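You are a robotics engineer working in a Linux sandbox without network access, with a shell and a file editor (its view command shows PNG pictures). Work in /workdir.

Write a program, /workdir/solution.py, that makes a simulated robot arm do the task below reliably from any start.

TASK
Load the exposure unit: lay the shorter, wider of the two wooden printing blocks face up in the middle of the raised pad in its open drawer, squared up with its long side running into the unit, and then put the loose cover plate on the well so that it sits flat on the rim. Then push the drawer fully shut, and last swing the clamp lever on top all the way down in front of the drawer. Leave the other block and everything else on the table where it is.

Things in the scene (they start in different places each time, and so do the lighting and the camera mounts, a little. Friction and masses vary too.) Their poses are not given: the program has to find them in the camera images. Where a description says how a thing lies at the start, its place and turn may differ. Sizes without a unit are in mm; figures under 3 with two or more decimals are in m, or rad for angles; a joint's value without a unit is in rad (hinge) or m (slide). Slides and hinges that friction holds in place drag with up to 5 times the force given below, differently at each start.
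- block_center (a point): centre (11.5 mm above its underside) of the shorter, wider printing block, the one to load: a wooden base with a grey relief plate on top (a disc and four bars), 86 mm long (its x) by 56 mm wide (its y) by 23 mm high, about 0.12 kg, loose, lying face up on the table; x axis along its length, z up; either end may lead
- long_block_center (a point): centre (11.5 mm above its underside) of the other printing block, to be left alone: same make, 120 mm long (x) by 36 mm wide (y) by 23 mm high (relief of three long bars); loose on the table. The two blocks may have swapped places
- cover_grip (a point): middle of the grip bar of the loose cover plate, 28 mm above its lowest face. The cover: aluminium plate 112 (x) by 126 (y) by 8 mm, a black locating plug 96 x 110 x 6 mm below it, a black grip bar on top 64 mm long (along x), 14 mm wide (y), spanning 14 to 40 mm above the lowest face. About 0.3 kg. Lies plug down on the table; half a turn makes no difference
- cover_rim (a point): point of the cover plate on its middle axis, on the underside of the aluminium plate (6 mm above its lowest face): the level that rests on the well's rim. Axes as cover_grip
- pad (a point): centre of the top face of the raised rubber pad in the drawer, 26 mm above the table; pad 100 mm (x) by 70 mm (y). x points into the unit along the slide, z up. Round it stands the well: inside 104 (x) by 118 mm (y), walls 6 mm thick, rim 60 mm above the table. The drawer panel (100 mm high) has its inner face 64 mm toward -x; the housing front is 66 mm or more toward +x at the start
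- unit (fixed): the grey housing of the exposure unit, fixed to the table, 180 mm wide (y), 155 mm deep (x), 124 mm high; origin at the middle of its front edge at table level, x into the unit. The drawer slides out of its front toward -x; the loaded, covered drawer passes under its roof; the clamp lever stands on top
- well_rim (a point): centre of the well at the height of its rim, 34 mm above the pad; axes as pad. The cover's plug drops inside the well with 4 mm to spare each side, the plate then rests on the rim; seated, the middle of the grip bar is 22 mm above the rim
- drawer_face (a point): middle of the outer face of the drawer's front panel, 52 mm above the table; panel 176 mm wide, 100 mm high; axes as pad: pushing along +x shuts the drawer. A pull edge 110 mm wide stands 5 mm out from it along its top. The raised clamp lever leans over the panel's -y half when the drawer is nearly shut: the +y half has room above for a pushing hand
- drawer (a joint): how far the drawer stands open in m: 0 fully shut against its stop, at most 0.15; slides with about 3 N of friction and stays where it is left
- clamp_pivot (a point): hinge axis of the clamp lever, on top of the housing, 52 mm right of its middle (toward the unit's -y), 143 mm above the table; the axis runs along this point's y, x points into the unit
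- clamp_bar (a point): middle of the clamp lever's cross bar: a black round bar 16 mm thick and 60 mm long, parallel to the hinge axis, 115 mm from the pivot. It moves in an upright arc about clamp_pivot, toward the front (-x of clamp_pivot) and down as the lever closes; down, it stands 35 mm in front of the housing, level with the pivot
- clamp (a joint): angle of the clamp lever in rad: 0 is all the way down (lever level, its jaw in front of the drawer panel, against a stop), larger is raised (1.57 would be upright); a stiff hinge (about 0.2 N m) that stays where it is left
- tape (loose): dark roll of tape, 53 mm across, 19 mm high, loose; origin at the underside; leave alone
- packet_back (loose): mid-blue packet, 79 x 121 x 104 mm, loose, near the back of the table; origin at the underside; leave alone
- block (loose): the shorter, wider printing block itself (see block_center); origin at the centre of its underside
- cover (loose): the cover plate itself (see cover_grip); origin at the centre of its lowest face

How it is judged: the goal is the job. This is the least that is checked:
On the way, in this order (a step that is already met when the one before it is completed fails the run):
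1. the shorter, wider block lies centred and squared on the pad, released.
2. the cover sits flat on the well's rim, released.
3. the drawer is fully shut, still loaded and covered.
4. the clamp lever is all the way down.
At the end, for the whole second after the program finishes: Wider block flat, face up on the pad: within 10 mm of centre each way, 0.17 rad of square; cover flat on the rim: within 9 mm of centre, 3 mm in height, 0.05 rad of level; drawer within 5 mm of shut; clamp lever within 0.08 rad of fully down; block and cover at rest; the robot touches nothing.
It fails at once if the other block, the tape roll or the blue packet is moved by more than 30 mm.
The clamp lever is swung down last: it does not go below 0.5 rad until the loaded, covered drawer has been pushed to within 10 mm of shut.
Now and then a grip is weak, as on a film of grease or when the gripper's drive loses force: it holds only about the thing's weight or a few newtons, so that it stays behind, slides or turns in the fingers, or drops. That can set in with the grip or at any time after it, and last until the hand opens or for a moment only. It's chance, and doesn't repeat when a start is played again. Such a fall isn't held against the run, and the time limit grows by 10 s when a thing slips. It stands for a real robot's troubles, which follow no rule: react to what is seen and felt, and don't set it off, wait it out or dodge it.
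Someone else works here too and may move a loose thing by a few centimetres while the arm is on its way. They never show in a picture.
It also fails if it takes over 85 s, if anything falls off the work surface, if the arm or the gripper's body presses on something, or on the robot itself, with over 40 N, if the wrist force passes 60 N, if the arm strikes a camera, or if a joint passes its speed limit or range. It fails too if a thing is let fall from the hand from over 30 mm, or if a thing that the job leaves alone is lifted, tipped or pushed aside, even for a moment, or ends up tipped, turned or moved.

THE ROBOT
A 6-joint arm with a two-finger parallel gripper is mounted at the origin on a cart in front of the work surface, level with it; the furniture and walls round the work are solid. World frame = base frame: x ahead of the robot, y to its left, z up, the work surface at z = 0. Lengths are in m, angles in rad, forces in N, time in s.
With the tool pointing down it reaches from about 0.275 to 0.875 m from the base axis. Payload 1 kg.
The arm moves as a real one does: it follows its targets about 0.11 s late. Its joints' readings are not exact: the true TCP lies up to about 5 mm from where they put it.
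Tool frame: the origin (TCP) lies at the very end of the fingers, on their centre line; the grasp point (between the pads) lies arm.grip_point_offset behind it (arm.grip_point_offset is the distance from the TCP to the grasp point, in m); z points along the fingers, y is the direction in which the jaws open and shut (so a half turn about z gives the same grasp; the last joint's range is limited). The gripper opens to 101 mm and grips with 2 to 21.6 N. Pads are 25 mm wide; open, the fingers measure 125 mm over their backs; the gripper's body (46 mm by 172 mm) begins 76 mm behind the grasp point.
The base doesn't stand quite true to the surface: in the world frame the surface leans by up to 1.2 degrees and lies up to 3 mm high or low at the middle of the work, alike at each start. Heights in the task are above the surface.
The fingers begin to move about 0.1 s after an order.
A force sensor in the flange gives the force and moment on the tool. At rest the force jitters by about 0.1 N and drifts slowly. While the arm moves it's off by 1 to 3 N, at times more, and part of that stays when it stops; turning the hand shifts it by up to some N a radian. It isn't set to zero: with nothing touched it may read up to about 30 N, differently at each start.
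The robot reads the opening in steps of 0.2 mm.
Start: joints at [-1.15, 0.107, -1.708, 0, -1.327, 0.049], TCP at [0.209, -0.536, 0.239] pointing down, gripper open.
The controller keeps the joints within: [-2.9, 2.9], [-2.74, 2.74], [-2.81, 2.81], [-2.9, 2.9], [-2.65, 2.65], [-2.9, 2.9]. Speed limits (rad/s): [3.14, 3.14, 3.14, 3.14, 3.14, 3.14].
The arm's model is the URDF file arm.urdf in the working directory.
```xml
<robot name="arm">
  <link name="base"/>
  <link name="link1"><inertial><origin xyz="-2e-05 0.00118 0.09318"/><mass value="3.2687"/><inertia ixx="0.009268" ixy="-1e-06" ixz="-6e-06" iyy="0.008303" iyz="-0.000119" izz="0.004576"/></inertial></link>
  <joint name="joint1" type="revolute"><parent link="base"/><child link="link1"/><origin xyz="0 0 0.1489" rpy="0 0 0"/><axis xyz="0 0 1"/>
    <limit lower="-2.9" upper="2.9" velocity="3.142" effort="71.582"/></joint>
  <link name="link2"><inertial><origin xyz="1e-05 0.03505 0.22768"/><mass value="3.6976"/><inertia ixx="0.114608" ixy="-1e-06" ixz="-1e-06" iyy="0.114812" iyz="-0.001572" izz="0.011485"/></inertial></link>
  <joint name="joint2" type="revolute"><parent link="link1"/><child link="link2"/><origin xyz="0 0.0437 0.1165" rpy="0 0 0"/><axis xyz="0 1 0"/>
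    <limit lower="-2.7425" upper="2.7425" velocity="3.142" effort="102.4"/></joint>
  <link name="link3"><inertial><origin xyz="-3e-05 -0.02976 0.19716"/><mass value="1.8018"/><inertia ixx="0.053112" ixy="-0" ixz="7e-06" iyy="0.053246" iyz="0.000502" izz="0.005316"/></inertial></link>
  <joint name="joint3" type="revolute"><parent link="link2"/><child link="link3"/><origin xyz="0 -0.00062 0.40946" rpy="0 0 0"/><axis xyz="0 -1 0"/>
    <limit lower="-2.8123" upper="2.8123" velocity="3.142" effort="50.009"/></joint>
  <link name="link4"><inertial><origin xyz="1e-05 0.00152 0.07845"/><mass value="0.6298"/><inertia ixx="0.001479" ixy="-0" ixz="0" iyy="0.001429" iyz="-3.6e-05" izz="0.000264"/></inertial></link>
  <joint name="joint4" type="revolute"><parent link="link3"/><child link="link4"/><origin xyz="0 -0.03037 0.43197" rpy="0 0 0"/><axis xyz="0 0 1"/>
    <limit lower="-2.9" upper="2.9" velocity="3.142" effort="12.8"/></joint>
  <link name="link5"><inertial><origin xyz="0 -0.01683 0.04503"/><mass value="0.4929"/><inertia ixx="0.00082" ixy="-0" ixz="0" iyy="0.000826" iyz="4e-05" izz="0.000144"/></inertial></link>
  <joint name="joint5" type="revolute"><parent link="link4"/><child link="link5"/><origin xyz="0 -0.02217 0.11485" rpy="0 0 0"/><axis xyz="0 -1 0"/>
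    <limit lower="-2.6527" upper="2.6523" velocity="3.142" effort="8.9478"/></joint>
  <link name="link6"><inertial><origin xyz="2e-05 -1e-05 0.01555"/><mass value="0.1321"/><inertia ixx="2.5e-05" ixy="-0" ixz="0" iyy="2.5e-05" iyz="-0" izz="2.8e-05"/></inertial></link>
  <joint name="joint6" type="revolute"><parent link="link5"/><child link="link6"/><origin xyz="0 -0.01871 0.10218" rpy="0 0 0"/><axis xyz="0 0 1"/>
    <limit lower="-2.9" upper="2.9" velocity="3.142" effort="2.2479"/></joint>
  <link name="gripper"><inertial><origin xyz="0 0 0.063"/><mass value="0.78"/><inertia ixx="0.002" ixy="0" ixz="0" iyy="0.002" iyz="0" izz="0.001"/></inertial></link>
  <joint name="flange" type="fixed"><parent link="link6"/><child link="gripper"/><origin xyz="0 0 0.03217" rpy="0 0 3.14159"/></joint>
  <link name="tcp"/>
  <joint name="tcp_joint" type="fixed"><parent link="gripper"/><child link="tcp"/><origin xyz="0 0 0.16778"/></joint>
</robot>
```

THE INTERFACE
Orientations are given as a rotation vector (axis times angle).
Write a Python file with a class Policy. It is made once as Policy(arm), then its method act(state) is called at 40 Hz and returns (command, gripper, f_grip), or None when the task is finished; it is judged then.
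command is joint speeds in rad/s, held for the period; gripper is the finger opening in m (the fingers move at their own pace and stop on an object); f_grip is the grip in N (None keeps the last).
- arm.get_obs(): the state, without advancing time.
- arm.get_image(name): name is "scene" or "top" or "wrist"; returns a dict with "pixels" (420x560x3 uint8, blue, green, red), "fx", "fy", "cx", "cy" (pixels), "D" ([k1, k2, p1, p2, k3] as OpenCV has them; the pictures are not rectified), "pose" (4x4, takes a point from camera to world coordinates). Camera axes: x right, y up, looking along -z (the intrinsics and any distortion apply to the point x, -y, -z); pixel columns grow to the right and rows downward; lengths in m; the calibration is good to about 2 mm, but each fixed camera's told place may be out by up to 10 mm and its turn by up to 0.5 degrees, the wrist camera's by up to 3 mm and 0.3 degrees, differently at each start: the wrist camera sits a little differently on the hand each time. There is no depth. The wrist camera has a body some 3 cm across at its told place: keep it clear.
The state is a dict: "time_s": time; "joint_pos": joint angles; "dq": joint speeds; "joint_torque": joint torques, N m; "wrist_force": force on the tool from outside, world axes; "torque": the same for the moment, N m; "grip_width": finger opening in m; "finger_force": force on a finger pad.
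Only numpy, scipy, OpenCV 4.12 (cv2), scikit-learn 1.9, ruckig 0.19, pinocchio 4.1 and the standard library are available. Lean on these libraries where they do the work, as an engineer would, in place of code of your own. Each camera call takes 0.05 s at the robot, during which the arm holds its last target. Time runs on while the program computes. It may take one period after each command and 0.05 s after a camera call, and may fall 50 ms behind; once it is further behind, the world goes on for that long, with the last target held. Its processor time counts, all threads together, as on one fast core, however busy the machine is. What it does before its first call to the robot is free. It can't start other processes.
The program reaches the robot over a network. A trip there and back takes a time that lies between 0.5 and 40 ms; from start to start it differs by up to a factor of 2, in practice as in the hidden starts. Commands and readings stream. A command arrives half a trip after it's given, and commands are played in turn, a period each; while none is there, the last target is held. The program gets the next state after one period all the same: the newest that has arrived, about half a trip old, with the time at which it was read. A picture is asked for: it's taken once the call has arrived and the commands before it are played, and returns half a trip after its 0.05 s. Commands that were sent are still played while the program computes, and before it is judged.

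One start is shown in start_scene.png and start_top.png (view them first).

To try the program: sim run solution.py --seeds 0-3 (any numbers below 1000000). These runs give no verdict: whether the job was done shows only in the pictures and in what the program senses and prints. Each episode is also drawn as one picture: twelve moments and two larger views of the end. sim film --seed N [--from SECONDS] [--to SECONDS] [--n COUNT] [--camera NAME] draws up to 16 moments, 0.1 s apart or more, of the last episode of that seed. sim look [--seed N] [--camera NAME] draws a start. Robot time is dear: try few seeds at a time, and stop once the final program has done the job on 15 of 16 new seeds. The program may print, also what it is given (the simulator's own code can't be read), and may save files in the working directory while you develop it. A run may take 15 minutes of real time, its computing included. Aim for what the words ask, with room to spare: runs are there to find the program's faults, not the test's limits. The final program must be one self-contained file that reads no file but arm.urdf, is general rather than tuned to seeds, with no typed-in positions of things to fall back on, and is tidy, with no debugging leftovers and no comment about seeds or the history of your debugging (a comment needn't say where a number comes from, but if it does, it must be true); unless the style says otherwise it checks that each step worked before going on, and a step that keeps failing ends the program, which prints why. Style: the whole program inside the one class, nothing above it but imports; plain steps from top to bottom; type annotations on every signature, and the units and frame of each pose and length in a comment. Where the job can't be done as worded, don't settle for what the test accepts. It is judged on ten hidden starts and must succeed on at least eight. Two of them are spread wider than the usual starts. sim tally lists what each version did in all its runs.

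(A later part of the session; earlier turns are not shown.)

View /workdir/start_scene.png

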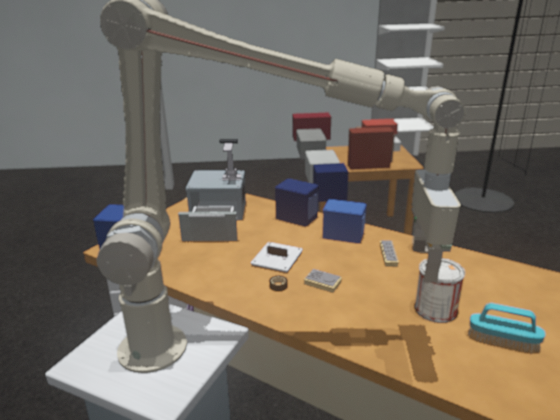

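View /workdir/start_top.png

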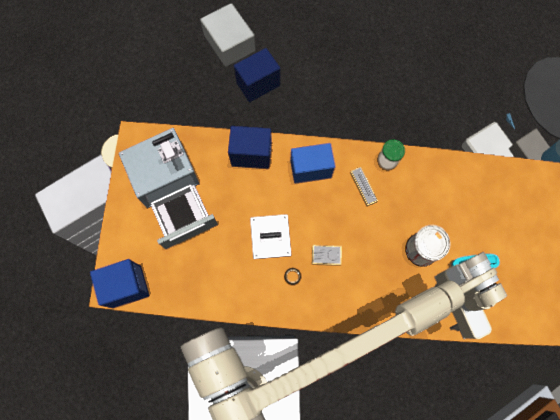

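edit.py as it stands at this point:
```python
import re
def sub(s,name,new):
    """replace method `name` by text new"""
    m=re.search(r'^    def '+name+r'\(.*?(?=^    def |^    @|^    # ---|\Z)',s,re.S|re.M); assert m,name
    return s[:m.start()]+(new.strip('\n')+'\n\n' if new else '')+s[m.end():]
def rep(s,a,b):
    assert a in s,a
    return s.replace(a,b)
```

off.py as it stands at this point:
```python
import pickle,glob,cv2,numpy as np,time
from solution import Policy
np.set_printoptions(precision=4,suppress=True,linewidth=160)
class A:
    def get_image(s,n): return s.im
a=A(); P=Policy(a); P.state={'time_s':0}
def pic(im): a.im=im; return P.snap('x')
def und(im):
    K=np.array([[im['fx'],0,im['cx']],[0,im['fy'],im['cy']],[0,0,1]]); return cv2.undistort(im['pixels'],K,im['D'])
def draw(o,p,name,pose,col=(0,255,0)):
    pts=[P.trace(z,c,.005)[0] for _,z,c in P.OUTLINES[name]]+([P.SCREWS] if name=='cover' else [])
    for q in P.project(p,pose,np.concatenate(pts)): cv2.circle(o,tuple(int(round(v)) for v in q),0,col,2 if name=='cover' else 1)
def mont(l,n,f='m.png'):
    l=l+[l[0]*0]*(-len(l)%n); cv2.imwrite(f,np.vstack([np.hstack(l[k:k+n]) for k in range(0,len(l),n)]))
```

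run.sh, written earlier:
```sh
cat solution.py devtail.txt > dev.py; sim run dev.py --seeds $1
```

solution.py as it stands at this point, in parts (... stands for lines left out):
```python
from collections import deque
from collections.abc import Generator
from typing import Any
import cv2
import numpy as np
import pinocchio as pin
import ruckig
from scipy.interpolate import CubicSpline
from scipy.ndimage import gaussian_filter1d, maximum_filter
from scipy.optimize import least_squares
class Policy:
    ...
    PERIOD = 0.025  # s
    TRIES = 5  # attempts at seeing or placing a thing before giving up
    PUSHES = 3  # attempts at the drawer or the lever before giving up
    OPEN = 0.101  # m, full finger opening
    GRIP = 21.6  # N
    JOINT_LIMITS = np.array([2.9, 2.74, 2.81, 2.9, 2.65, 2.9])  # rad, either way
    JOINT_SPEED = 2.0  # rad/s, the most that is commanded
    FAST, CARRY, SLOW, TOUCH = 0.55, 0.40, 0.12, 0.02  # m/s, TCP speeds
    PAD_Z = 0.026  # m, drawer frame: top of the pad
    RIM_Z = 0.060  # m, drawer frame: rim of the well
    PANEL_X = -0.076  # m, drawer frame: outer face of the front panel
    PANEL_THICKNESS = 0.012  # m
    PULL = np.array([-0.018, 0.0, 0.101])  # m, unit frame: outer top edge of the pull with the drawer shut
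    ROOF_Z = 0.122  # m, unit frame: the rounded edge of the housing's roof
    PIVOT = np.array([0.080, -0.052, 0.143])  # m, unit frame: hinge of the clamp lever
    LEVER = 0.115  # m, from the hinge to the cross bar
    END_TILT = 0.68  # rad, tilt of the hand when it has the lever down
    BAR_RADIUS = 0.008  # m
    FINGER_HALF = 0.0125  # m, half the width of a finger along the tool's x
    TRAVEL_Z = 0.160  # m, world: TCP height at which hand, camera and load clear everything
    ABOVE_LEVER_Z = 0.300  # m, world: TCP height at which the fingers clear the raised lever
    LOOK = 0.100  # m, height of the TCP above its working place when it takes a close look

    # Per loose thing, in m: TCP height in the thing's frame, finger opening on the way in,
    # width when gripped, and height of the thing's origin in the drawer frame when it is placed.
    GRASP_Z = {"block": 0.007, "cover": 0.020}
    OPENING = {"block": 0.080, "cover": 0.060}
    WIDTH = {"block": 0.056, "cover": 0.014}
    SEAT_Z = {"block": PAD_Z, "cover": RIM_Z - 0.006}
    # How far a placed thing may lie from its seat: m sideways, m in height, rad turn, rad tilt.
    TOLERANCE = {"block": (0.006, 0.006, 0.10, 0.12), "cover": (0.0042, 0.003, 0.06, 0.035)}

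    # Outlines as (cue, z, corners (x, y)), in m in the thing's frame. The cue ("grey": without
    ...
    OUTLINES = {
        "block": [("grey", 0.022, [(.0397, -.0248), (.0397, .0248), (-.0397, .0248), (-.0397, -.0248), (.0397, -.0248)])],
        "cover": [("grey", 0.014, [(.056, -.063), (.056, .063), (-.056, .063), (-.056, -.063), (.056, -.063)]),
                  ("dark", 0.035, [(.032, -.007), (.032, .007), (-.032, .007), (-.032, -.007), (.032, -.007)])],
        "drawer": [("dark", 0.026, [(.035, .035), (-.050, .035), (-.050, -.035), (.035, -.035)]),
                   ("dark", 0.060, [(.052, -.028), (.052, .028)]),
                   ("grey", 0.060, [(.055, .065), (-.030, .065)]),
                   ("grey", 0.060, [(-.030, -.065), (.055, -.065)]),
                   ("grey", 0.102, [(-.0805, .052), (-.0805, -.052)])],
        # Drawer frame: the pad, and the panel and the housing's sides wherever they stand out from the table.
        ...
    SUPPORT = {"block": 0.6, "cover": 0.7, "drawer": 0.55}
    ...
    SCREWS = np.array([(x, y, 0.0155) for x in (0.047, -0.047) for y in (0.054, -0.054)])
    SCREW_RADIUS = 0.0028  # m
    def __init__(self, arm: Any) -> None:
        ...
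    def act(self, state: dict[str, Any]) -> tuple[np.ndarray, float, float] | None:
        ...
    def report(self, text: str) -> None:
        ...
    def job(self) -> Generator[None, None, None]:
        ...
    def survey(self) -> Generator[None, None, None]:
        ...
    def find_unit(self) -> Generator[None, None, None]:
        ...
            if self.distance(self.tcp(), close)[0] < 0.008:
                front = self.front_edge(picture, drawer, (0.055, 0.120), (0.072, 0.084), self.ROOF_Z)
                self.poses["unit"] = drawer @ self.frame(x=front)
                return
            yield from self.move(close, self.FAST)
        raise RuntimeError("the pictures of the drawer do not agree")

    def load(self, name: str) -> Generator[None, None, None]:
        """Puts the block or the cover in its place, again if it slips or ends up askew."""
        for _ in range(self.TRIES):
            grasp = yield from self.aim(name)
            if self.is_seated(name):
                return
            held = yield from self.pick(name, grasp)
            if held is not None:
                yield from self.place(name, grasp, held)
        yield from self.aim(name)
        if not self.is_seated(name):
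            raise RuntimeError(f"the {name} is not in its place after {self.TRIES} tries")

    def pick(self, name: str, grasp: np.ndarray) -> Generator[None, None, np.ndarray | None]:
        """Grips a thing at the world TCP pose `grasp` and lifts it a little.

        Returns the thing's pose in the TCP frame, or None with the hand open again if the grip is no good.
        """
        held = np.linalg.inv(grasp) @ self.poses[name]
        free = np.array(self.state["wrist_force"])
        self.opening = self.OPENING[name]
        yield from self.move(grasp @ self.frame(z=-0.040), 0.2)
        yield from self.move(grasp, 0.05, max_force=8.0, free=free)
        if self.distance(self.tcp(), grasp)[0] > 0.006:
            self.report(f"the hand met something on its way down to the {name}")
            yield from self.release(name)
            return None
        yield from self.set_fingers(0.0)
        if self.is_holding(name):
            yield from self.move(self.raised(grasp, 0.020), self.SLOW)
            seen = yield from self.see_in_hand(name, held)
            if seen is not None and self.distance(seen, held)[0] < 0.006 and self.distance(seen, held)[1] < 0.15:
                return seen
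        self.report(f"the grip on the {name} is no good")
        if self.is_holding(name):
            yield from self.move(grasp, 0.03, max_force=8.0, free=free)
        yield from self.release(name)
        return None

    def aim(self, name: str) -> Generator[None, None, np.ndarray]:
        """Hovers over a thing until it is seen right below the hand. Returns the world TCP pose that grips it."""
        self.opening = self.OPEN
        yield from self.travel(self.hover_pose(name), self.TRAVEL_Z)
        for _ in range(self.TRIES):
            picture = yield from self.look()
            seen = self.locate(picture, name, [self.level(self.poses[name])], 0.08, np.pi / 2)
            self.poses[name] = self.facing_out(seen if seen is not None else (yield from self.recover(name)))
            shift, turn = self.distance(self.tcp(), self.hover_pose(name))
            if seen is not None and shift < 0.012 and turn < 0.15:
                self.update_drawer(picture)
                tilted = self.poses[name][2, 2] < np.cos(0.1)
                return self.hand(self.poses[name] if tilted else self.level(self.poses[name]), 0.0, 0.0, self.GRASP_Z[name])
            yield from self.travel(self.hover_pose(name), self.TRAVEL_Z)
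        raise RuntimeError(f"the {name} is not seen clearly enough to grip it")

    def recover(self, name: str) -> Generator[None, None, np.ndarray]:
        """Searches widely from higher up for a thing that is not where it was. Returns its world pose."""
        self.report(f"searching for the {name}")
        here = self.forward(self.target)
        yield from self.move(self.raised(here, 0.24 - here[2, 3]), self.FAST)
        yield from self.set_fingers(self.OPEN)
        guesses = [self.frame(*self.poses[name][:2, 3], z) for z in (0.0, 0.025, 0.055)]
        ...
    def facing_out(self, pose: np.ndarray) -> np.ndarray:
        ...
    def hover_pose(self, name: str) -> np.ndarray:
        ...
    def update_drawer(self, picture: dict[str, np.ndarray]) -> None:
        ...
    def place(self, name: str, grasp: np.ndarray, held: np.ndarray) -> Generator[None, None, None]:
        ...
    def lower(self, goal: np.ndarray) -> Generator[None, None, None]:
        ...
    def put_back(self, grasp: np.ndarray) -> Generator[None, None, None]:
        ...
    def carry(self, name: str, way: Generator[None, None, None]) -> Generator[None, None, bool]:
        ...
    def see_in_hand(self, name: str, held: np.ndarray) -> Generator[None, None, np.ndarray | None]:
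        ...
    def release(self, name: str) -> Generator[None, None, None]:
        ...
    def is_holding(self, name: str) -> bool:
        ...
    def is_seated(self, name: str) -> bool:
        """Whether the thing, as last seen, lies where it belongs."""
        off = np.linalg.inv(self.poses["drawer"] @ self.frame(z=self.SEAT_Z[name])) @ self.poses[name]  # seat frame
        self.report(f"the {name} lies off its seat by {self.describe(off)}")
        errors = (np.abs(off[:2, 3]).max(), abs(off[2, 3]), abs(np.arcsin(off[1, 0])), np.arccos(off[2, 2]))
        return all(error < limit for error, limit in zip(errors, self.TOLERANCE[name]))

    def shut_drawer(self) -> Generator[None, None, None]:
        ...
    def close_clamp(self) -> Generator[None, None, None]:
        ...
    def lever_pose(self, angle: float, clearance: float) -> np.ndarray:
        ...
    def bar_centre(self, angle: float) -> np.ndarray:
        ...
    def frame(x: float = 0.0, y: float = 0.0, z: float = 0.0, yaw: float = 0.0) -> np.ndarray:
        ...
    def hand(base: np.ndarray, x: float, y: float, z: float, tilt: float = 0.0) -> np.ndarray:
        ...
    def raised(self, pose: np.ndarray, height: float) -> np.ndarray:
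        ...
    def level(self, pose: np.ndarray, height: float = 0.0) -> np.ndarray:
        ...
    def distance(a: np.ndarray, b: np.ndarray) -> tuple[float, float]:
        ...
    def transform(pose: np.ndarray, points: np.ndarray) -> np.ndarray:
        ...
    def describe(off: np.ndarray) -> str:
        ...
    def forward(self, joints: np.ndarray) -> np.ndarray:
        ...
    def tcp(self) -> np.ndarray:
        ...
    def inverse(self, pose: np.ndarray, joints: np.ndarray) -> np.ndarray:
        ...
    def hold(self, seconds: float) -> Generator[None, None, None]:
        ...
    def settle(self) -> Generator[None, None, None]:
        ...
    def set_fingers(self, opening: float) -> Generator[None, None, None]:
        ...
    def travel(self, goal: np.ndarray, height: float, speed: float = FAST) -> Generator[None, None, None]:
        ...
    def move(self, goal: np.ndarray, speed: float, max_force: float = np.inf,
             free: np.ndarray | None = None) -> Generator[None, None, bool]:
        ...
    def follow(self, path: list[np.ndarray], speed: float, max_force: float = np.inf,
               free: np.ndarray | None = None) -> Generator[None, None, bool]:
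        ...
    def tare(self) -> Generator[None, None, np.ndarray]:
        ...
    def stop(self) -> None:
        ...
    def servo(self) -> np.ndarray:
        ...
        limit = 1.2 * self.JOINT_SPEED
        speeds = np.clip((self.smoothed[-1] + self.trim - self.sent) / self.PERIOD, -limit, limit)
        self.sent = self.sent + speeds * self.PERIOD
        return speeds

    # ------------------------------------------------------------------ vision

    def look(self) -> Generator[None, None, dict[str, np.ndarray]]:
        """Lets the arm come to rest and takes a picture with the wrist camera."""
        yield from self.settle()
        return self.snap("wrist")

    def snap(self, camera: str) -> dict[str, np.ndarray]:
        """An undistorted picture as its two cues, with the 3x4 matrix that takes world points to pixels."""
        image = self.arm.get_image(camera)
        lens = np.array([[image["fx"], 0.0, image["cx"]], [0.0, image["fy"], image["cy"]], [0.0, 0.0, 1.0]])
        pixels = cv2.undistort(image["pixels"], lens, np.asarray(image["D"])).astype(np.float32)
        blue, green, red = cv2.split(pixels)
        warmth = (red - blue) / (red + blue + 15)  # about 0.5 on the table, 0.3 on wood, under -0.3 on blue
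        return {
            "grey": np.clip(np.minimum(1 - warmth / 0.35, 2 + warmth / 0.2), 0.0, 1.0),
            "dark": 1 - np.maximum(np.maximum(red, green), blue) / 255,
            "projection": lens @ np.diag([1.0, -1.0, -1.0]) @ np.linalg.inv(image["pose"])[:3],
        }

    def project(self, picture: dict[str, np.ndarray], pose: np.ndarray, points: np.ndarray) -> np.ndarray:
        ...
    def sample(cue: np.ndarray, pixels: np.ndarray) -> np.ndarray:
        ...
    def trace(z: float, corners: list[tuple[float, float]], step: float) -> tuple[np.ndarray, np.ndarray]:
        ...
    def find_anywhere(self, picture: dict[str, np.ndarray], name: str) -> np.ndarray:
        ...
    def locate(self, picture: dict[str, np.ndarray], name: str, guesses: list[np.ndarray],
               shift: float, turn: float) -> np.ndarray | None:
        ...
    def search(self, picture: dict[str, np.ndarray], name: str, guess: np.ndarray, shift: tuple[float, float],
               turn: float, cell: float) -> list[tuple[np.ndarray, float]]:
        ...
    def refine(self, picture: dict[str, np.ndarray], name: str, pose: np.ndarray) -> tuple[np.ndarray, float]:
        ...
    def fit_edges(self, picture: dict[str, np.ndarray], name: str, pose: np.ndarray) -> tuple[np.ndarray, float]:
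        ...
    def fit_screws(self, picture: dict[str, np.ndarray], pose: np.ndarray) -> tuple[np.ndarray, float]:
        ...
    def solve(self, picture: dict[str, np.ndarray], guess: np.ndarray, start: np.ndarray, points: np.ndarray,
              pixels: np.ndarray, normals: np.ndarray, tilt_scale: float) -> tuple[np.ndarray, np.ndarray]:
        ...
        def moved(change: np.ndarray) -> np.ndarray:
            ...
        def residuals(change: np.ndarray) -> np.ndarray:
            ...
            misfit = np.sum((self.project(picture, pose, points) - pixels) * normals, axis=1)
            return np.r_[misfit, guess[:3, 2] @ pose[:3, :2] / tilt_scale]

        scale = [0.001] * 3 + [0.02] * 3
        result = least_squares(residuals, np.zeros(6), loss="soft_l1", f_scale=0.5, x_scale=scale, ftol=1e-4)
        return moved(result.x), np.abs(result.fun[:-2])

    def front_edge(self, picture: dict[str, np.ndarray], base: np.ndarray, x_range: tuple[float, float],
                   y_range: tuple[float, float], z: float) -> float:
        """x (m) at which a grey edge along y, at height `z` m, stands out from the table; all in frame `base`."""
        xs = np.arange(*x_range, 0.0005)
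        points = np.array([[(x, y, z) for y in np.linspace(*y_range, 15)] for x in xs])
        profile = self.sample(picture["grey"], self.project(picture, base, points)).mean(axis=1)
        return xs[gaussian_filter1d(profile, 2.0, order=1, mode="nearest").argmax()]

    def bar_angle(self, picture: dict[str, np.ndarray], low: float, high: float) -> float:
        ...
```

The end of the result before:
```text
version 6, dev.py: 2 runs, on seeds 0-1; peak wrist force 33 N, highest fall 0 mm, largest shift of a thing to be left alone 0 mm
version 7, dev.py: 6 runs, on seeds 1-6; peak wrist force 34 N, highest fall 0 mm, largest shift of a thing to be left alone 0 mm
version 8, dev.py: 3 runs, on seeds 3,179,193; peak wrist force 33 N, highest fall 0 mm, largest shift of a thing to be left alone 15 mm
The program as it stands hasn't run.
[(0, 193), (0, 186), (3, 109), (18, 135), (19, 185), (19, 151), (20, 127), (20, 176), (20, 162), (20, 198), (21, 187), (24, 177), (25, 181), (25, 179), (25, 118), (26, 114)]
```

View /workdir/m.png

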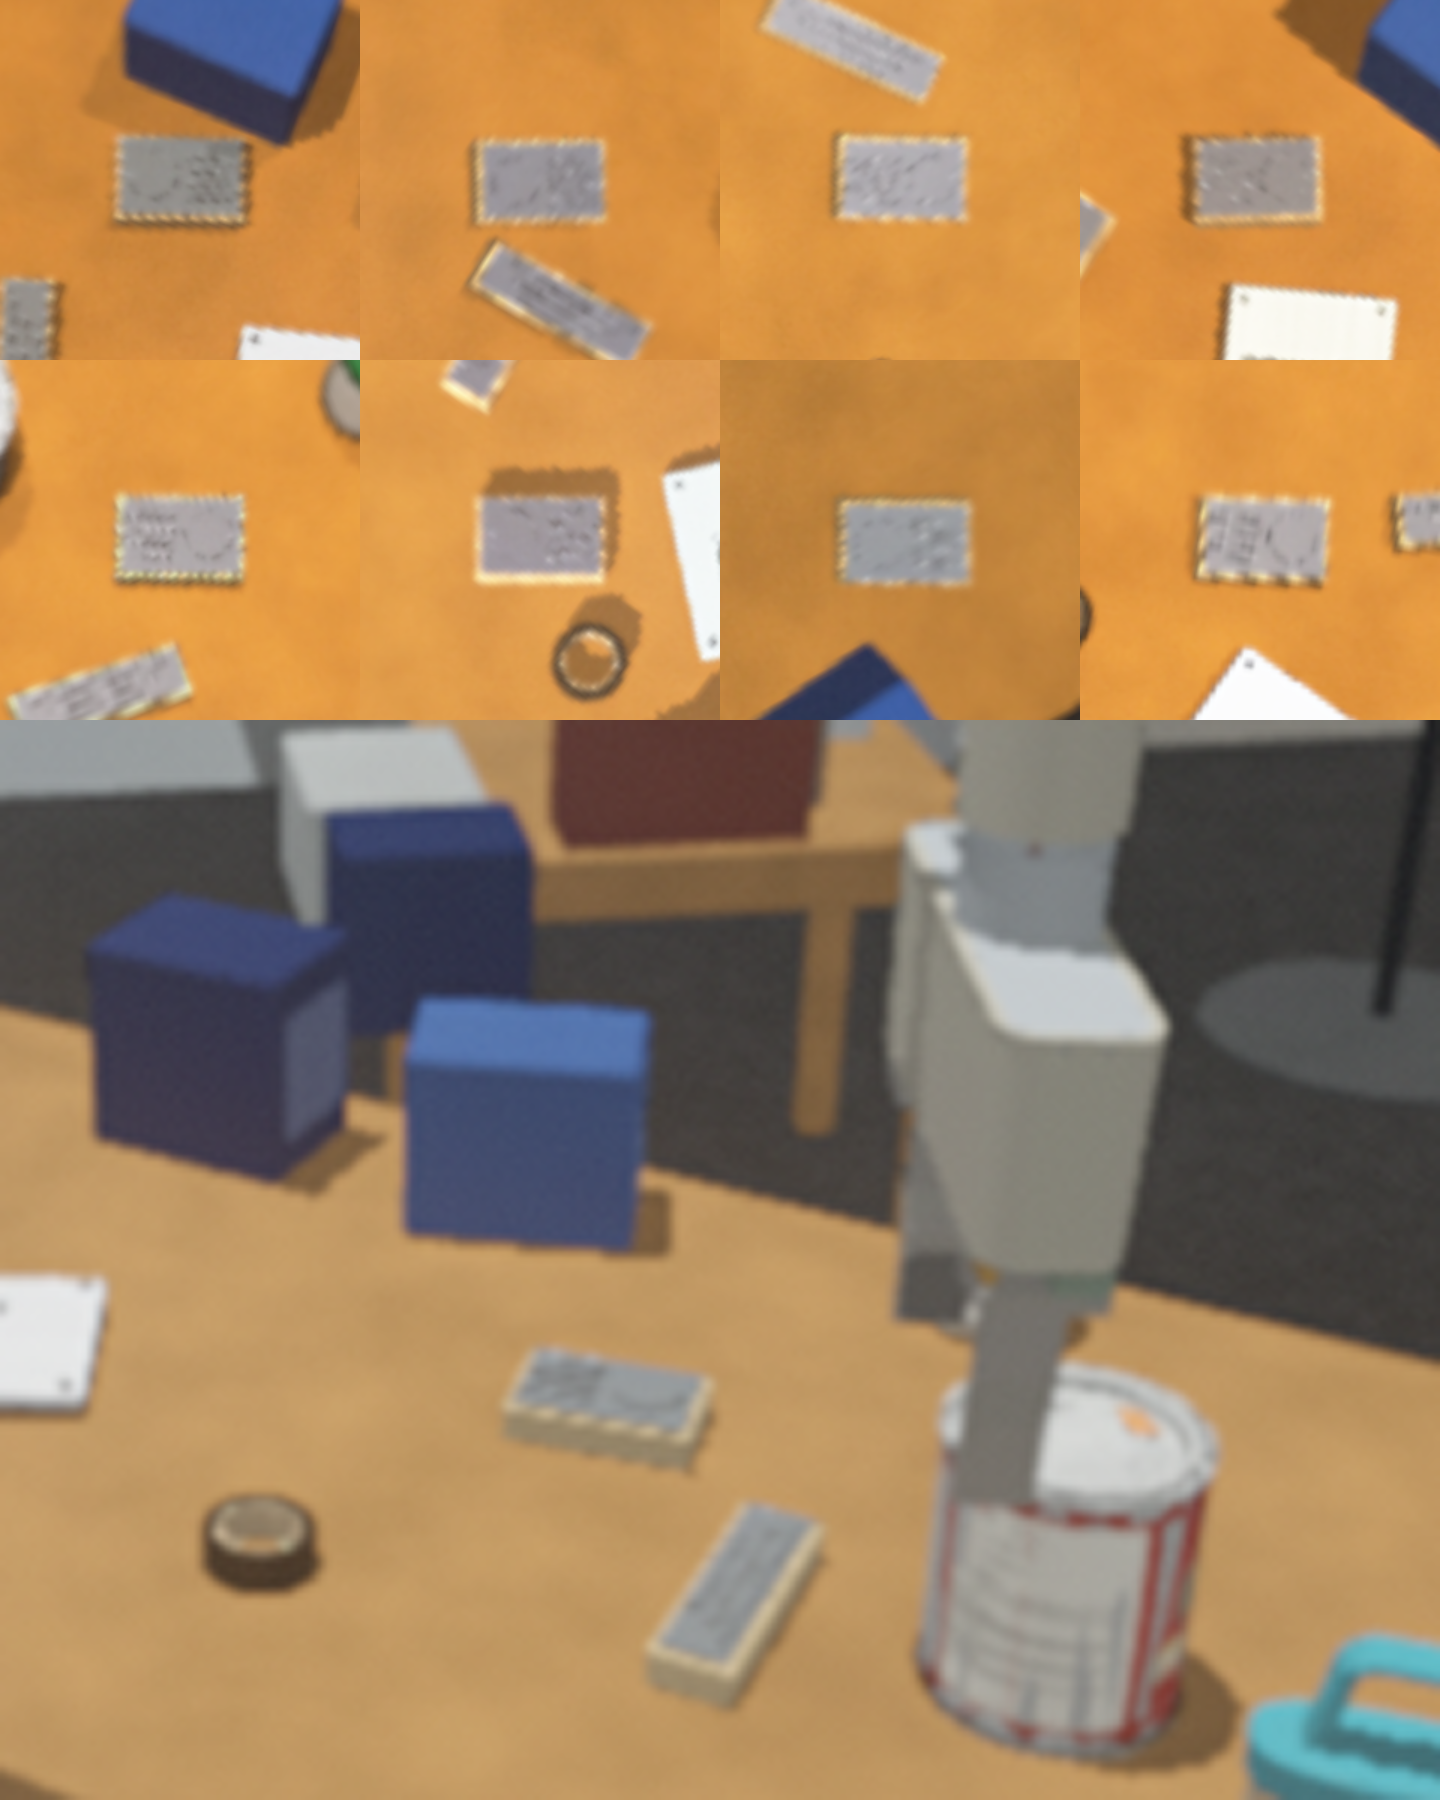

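```bash
cd /workdir; python - <<'E'
from edit import *
s=open('solution.py').read()
s=rep(s,'TRAVEL_Z = 0.160','TRAVEL_Z = 0.165'); s=rep(s,'LOOK = 0.100','LOOK = 0.135'); s=rep(s,'"block": 0.080, "cover": 0.060','"block": 0.074, "cover": 0.050')
s=rep(s,'GRASP_Z = {"block": 0.007','GRASP_Z = {"block": 0.008')
s=rep(s,'    # Per loose thing, in m: TCP','''    BODY = (0.023, 0.086)  # m, tool frame: half sizes of the gripper's body along x and y
    FINGER_THICKNESS = 0.012  # m

    # Per loose thing, in m: half length, half width and height of the box round it.
    SIZE = {"block": (0.043, 0.028, 0.023), "cover": (0.056, 0.063, 0.040)}
    # Per loose thing, in m: TCP''')
s=sub(s,'load','''
    def load(self, name: str) -> Generator[None, None, None]:
        """Puts the block or the cover in its place, again if it slips or ends up askew."""
        picture = yield from self.aim(name)
        for _ in range(self.TRIES):
            if not (yield from self.make_room(name, picture)):
                grasp = self.grasp_pose(name)
                held = yield from self.pick(name, grasp)
                if held is not None:
                    yield from self.place(name, grasp, held)
            picture = yield from self.aim(name)
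            if self.is_seated(name):
                return
        raise RuntimeError(f"the {name} is not in its place after {self.TRIES} tries")

    def make_room(self, name: str, picture: dict[str, np.ndarray]) -> Generator[None, None, bool]:
        """If neighbours leave the hand no room, slides the thing clear with the fingertips and returns True."""
        pose = self.level(self.poses[name])
        plan = self.plan_slide(picture, name, pose) if pose[2, 3] < 0.012 else None
        if plan is None:
            return False
        (x, y), yaw = plan
        self.report(f"sliding the {name} by {1e3 * np.hypot(x, y):.0f} mm to make room for the hand")
        top = self.hand(self.facing_out(pose @ self.frame(yaw=yaw)), 0.0, 0.0, self.SIZE[name][2])
        yield from self.set_fingers(0.0)
        yield from self.move(self.raised(top, self.tcp()[2, 3] - top[2, 3]), self.FAST)
        free = yield from self.tare()
        if not (yield from self.move(self.raised(top, 0.012), self.SLOW, 8.0, free)):
            yield from self.move(self.raised(top, -0.010), self.TOUCH, 5.0, free)
        shift = self.frame(*pose[:3, :2] @ (x, y))
        if self.distance(self.tcp(), top)[0] < 0.006:
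            pressing = self.raised(self.tcp(), -0.003)
            yield from self.move(pressing, self.TOUCH)
            yield from self.hold(0.3)
            yield from self.move(shift @ pressing, 0.05, 20.0, free)
            self.poses[name] = shift @ pose
        yield from self.move(self.raised(self.forward(self.target), self.LOOK), self.CARRY)
        return True

    def grasp_pose(self, name: str) -> np.ndarray:
        """World pose of the TCP that grips a thing; it leans only with a thing that clearly lies tilted."""
        pose = self.poses[name]
        return self.hand(pose if pose[2, 2] < np.cos(0.1) else self.level(pose), 0.0, 0.0, self.GRASP_Z[name])
''')
s=rep(s,'''                tilted = self.poses[name][2, 2] < np.cos(0.1)
                return self.hand(self.poses[name] if tilted else self.level(self.poses[name]), 0.0, 0.0, self.GRASP_Z[name])
''','''                return picture
''')
s=rep(s,'''-> Generator[None, None, np.ndarray]:
        """Hovers over a thing until it is seen right below the hand. Returns the world TCP pose that grips it."""''','''-> Generator[None, None, dict[str, np.ndarray]]:
        """Hovers over a thing until it is seen right below the hand, notes its pose and returns the picture."""''')
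s=rep(s,'''        yield from self.move(grasp @ self.frame(z=-0.040), 0.2)
        yield from self.move(grasp, 0.05, max_force=8.0, free=free)
''','''        yield from self.move(grasp @ self.frame(z=-0.110), self.CARRY)
        yield from self.move(grasp, 0.08, max_force=8.0, free=free)
''')
s=rep(s,'''    def front_edge(''','''    def plan_slide(self, picture: dict[str, np.ndarray], name: str, pose: np.ndarray) -> tuple[np.ndarray, float] | None:
        """The shortest safe slide that gives the hand room to grip a thing at a world pose on the table.

        Returns the slide (x, y in m) and a turn of the hand for it (rad), both in the thing's frame,
        or None if there is room already or no slide helps.
        """
        cell, half = 0.002, 90  # m, and cells to each side
        length, width, height = self.SIZE[name]
        corners = np.array([(x, y, z) for x in (-length, length) for y in (-width, width) for z in (0.0, min(height, 0.023))])
        outline = cv2.convexHull(np.round(self.project(picture, pose, corners * (1.06, 1.06, 1.0))).astype(np.int32))
        clutter = cv2.fillConvexPoly(picture["clutter"].copy(), outline, 0)
        x, y = np.meshgrid(*2 * [cell * np.arange(-half, half + 1)])

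        def room_map(heights: tuple[float, ...]) -> np.ndarray:
            """Distance (m) to the nearest place that shows clutter at all these heights (m)."""
            layers = [self.sample(clutter, self.project(picture, pose, np.dstack([x, y, np.full_like(x, z)]))) for z in heights]
            taken = cv2.morphologyEx(np.min(layers, axis=0), cv2.MORPH_OPEN, np.ones((2, 2), np.uint8))
            return cell * cv2.distanceTransform(1 - taken, cv2.DIST_L2, 5)

        def room(distances: np.ndarray, size: tuple[float, float], at: np.ndarray, yaw: float = 0.0) -> float:
            """Least distance (m) over a rectangle of half sizes `size` (m) at (x, y) `at` (m)."""
            u, v = np.meshgrid(np.linspace(-size[0], size[0], 25), np.linspace(-size[1], size[1], 45))
            points = self.transform(self.frame(*at, 0.0, yaw), np.dstack([u, v, np.zeros_like(u)]))
            return self.sample(distances, points[..., :2] / cell + half).min()

        def hand_room(at: np.ndarray) -> float:
            """Room (m) for the fingers, which must also miss the other block's bare wood, and for the body."""
            fingers = (self.FINGER_HALF, self.OPENING[name] / 2 + self.FINGER_THICKNESS)
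            return min(room(low, fingers, at) - 0.004, room(tall, self.BODY, at))

        low, tall = room_map((0.018,)), room_map((0.005, 0.050, 0.095))
        if hand_room(np.zeros(2)) > 0.004:
            return None
        least = min(0.008, room(low, (length, width), np.zeros(2)) - 0.001)
        for reach in np.arange(0.020, 0.071, 0.010):
            slides = [reach * np.array([np.cos(a), np.sin(a)]) for a in np.arange(24) * np.pi / 12]
            slides = [slide for slide in slides if room(low, (length, width), slide) > 0.008
                      and all(room(low, (length, width), share * slide) > least for share in (0.1, 0.25, 0.5, 0.75))]
            slide = max(slides, key=hand_room, default=None)
            if slide is not None and hand_room(slide) > 0.014:
                return slide, max(np.pi / 4 * np.array([0, 1, -1, 2]),
                                  key=lambda yaw: min(0.015, *(room(tall, self.BODY, at, yaw) for at in (0 * slide, slide))))
        return None

    def front_edge(''')
s=rep(s,'''            "dark": 1 -''','''            "clutter": ((warmth < 0.2) | (green < 0.45 * red)).astype(np.uint8),  # neither table nor bare wood
            "dark": 1 -''')
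s=rep(s,'picture as its two cues','picture as its cues')
open('solution.py','w').write(s)
E
cat > t6.py <<'E'
from off import *
out=[]
for f in sorted(glob.glob('d/r*.pkl')):
    D=pickle.load(open(f,'rb')); P.poses=D['poses']; seen=set()
    for i,n,g,r,q in D['fits']:
        im=D['ims'][i]
        if n in('block','cover') and r is not None and r[2,3]<.012 and im['T'][2,3]>.09 and n not in seen:
            seen.add(n); p=pic(im); t=time.time(); pl=P.plan_slide(p,n,P.level(r)); print(f,n,pl,round(time.time()-t,2))
            o=und(im); o[p['clutter']>0,1]=255; out.append(cv2.resize(o,(420,315)))
mont(out[-20:],5)
E
python t6.py
```

View /workdir/m.png

```text
d/r2215203.pkl block None 0.03
d/r2215727.pkl block None 0.01
d/r2220326.pkl block None 0.01
d/r2220326.pkl cover None 0.01
d/r2222709.pkl block None 0.02
d/r2222709.pkl cover None 0.01
d/r2225217.pkl block None 0.01
d/r2225217.pkl cover None 0.01
d/r2225218.pkl block (array([0.026, 0.015]), np.float64(1.5707963267948966)) 0.12
d/r2225218.pkl cover None 0.02
d/r2226129.pkl block None 0.02
d/r2226129.pkl cover None 0.02
d/r2226156.pkl block None 0.02
d/r2226156.pkl cover None 0.02
d/r22825645935.pkl block None 0.2
d/r22883006746.pkl block (array([0.015, 0.026]), np.float64(1.5707963267948966)) 0.15
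d/r22883006746.pkl cover None 0.02
d/r22999006740.pkl block (array([0.026, 0.015]), np.float64(1.5707963267948966)) 0.11
d/r22999006740.pkl cover None 0.02
```

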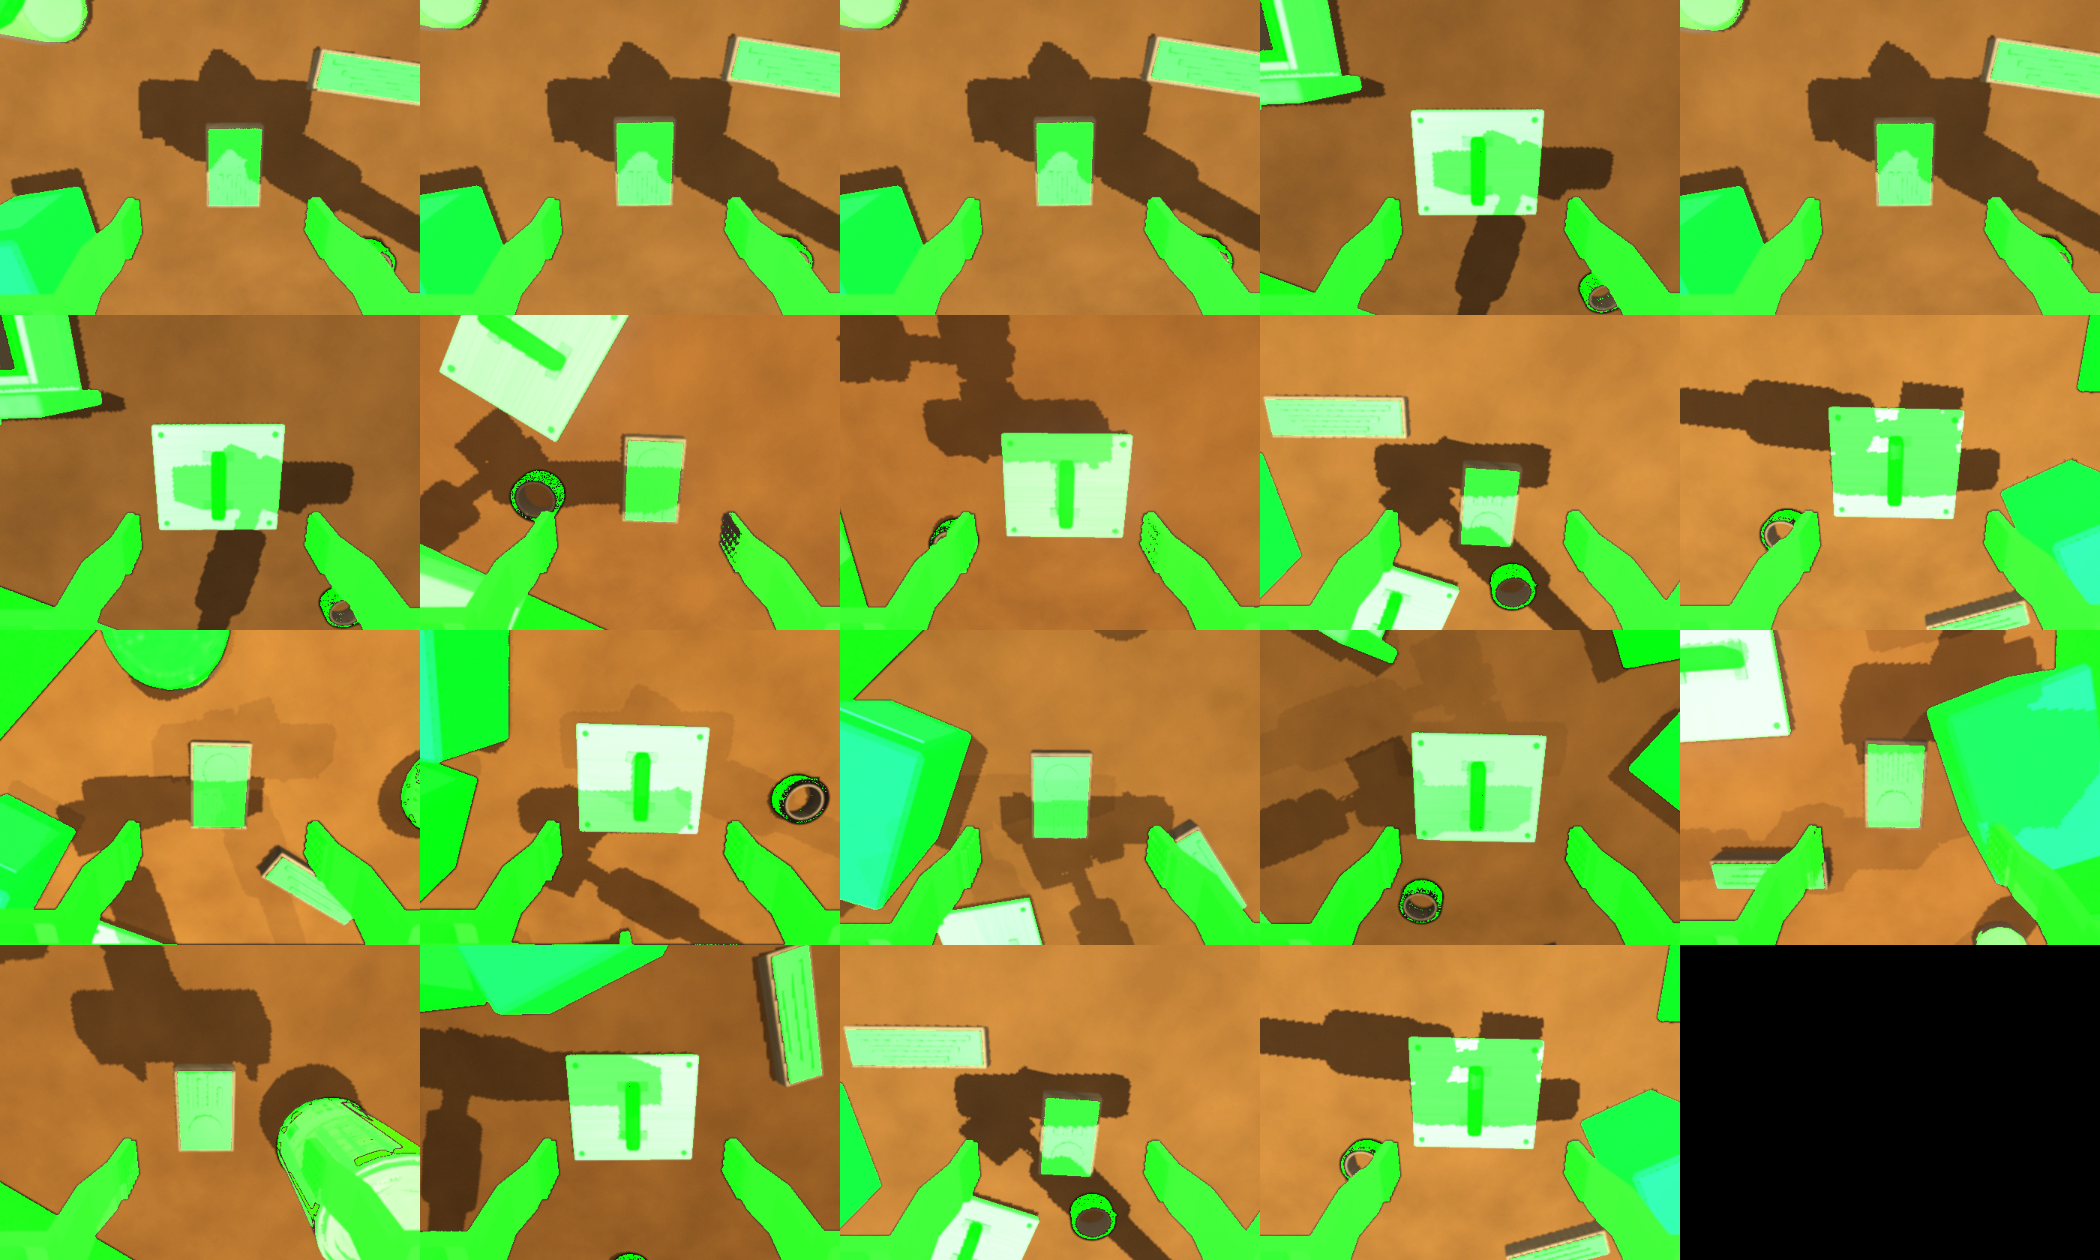

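```bash
cd /workdir; python - <<'E'
from edit import *
s=open('solution.py').read()
s=sub(s,'plan_slide','''
    def room_maps(self, pictures: list[dict[str, np.ndarray]], name: str, pose: np.ndarray) -> tuple[np.ndarray, np.ndarray]:
        """Distances (m) to the nearest neighbour and the nearest tall one, on a grid round a thing at a world pose.

        Clutter counts where all the pictures show it; it is tall where it is seen at every height over a place.
        """
        length, width, _ = self.SIZE[name]
        box = np.array([(x, y, z) for x in (-length, length) for y in (-width, width) for z in (0.0, 0.023)]) * (1.06, 1.06, 1.0)
        x, y = np.meshgrid(*2 * [self.MAP_CELL * np.arange(-self.MAP_HALF, self.MAP_HALF + 1)])
        layers = np.ones((4, *x.shape), np.uint8)
        for picture in pictures:
            itself = cv2.convexHull(np.round(self.project(picture, pose, box)).astype(np.int32))
            clutter = cv2.fillConvexPoly(picture["clutter"].copy(), itself, 0)
            for layer, z in zip(layers, (0.018, 0.005, 0.050, 0.095)):
                layer &= self.sample(clutter, self.project(picture, pose, np.dstack([x, y, np.full_like(x, z)])))
        taken = [cv2.morphologyEx(layer, cv2.MORPH_OPEN, np.ones((2, 2))) for layer in (layers[0], layers[1:].min(axis=0))]
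        low, tall = (self.MAP_CELL * cv2.distanceTransform(1 - layer, cv2.DIST_L2, 5) for layer in taken)
        return low, tall

    def room(self, distances: np.ndarray, size: tuple[float, float], at: np.ndarray, yaw: float = 0.0) -> float:
        """Least value (m) of a room map under a rectangle: half sizes (m), centre (m), turn (rad), thing's frame."""
        u, v = np.meshgrid(np.linspace(-size[0], size[0], 25), np.linspace(-size[1], size[1], 45))
        points = self.transform(self.frame(*at, 0.0, yaw), np.dstack([u, v, np.zeros_like(u)]))
        return self.sample(distances, points[..., :2] / self.MAP_CELL + self.MAP_HALF).min()

    def hand_room(self, name: str, low: np.ndarray, tall: np.ndarray, at: np.ndarray) -> float:
        """Room (m) that the hand has to spare when it grips the thing at (x, y) `at` m in the maps' frame."""
        fingers = (self.FINGER_HALF, self.OPENING[name] / 2 + self.FINGER_THICKNESS)
        bare_wood = 0.004  # m of the other block that reach beyond its grey plate
        return min(self.room(low, fingers, at) - bare_wood, self.room(tall, self.BODY, at))

    def plan_slide(self, name: str, low: np.ndarray, tall: np.ndarray) -> tuple[np.ndarray, float] | None:
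        """The shortest slide (x, y in m) that frees a thing, and a turn of the hand for it (rad), in its frame."""
        size, here = self.SIZE[name][:2], np.zeros(2)
        least = min(0.008, self.room(low, size, here) - 0.001)  # m, a slide may not come closer to anything
        for reach in np.arange(0.020, 0.081, 0.010):
            slides = [reach * np.array([np.cos(angle), np.sin(angle)]) for angle in np.arange(24) * np.pi / 12]
            slides = [slide for slide in slides if self.room(low, size, slide) > 0.008
                      and all(self.room(low, size, share * slide) > least for share in (0.1, 0.25, 0.5, 0.75))]
            slide = max(slides, key=lambda slide: self.hand_room(name, low, tall, slide), default=None)
            if slide is not None and self.hand_room(name, low, tall, slide) > 0.014:
                return slide, max(np.pi / 4 * np.array([0, 1, -1, 2]), key=lambda yaw: min(
                    0.015, self.room(tall, self.BODY, here, yaw), self.room(tall, self.BODY, slide, yaw)))
        return None
''')
s=rep(s,'''        pose = self.level(self.poses[name])
        plan = self.plan_slide(picture, name, pose) if pose[2, 3] < 0.012 else None
        if plan is None:
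            return False
''','''        pose, here = self.level(self.poses[name]), np.zeros(2)
        on_table = pose[2, 3] < 0.012
        if not on_table or self.hand_room(name, *self.room_maps([picture], name, pose), here) > 0.004:
            return False
        yield from self.set_fingers(0.0)  # a second picture tells the hand's own fingers from clutter
        maps = self.room_maps([picture, self.snap("wrist")], name, pose)
        plan = self.plan_slide(name, *maps) if self.hand_room(name, *maps, here) <= 0.004 else None
        if plan is None:
            yield from self.set_fingers(self.OPENING[name])
            return False
''')
s=rep(s,'''self.SIZE[name][2])
        yield from self.set_fingers(0.0)
''','''self.SIZE[name][2])
''')
s=rep(s,'''    FINGER_THICKNESS = 0.012  # m
''','''    FINGER_THICKNESS = 0.012  # m
    MAP_CELL, MAP_HALF = 0.002, 95  # m per cell of a room map, and its cells to each side of the thing
''')
s=rep(s,'''        warmth = (red''','''        light = np.maximum(np.maximum(red, green), blue) / 255
        warmth = (red''')
s=rep(s,'1 - np.maximum(np.maximum(red, green), blue) / 255','1 - light')
s=rep(s,'(green < 0.45 * red))','(green < 0.45 * red) | (light < 0.15))')
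s=rep(s,'''        self.report(f"the {name} lies off its seat by {self.describe(off)}")
''','''        self.report(f"the {name} lies off its seat by {self.describe(off)}")
''')
open('solution.py','w').write(s)
E
for s in 193 186 109; do sh run.sh $s > log$s & done; wait; cat log193 log186 log109 | grep -v "drawn"; sim tally | tail -2
```

```text
seed 193: ran (54.76 s, 0.31 s of it while the program computed)
  peaks (forces smoothed over 0.04 s; joint_speed as a share of its limit): {'wrist_N': 27.8, 'joint_speed': 0.64}
  printed:
    id 23280187754
      7.5 s  sliding the block by 60 mm to make room for the hand
     17.0 s  the block lies off its seat by [-131.8 -359.7  -28. ] mm, [-0.004  0.004  0.871] rad
     20.4 s  block in hand [ 0.7 -2.4  0.2] mm, [-0.001 -0.001  0.001] rad
     22.8 s  block in hand [ 0.  -0.  -0.1] mm, [-0.003 -0.001  0.   ] rad
     25.1 s  set down at [ 0.3  0.2 -0.1] mm, [-0.     0.001  0.   ] rad
     26.7 s  the block lies off its seat by [-1.2 -0.8 -0.9] mm, [-0.002 -0.003  0.001] rad
     31.7 s  cover in hand [ 0.2 -2.2  0.3] mm, [-0.004 -0.    -0.   ] rad
     33.6 s  cover in hand [-0.  -0.   0.2] mm, [ 0.001 -0.006 -0.001] rad
     35.8 s  set down at [ 1.4  0.1 -1.3] mm, [-0.001  0.003 -0.   ] rad
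     37.5 s  the cover lies off its seat by [ 1.1 -0.9  0.4] mm, [-0.004 -0.006  0.001] rad
     44.8 s  the drawer is felt 1.5 mm and seen 1.1 mm from shut
     44.8 s  the lever stands at 1.325 rad
     53.4 s  the lever is felt at 0.038 rad and seen at 0.025 rad
     53.4 s  done
1 run
seed 186: ran (48.44 s, 0.36 s of it while the program computed)
  peaks (forces smoothed over 0.04 s; joint_speed as a share of its limit): {'wrist_N': 30.53, 'joint_speed': 0.49}; upsets: ['block was moved 32 mm at 6.3 s']
  printed:
    id 23280393739
     12.0 s  block in hand [ 1.2 -1.3  0. ] mm, [ 0.004 -0.007 -0.   ] rad
     15.1 s  block in hand [0.1 0.  0.3] mm, [0.004 0.    0.002] rad
     17.4 s  set down at [-0.5 -0.1  0.1] mm, [ 0.    -0.002  0.001] rad
     19.0 s  the block lies off its seat by [-2.7 -0.7 -1. ] mm, [-0.001  0.003 -0.001] rad
     24.3 s  cover in hand [ 0.1 -1.2  0.2] mm, [-0.006 -0.001 -0.   ] rad
     26.9 s  cover in hand [ 0.1 -0.3 -0. ] mm, [ 0.002 -0.001  0.001] rad
     29.1 s  set down at [ 1.8  0.4 -0.9] mm, [-0.001  0.004 -0.   ] rad
     30.9 s  the cover lies off its seat by [ 0.4 -1.2  0.3] mm, [-0.006 -0.008 -0.001] rad
     38.1 s  the drawer is felt -0.3 mm and seen 1.4 mm from shut
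     38.1 s  the lever stands at 1.470 rad
     47.1 s  the lever is felt at 0.066 rad and seen at 0.025 rad
     47.1 s  done
1 run
seed 109: ran (55.87 s, 0.53 s of it while the program computed)
  peaks (forces smoothed over 0.04 s; joint_speed as a share of its limit): {'wrist_N': 28.82, 'joint_speed': 0.64}
  printed:
    id 23280431915
      8.7 s  sliding the block by 50 mm to make room for the hand
     17.2 s  the block lies off its seat by [-200.  -539.9  -28.6] mm, [ 0.01   0.012 -1.361] rad
     20.6 s  block in hand [ 0.2 -2.7 -0.2] mm, [ 0.001 -0.001 -0.003] rad
     23.4 s  block in hand [-0. -0. -0.] mm, [ 0.    -0.003  0.   ] rad
     25.7 s  set down at [ 0.5 -0.1 -0.2] mm, [0.    0.001 0.   ] rad
     27.3 s  the block lies off its seat by [-0.8 -1.  -0.8] mm, [-0.    -0.002 -0.002] rad
     32.5 s  cover in hand [-0.4 -2.6  0.1] mm, [-0.008  0.003 -0.002] rad
     34.9 s  cover in hand [-0.2 -0.2 -0.2] mm, [ 0.006 -0.001 -0.002] rad
     37.2 s  set down at [ 2.6  0.  -1.2] mm, [-0.     0.006 -0.001] rad
     38.9 s  the cover lies off its seat by [ 2.3 -1.2  1.2] mm, [-0.009 -0.009  0.002] rad
     46.2 s  the drawer is felt 2.1 mm and seen 1.5 mm from shut
     46.2 s  the lever stands at 1.200 rad
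     54.5 s  the lever is felt at 0.040 rad and seen at 0.025 rad
     54.5 s  done
1 run
version 9, dev.py: 3 runs, on seeds 109,186,193; peak wrist force 30 N, highest fall 0 mm, largest shift of a thing to be left alone 0 mm
The program as it stands hasn't run.
```

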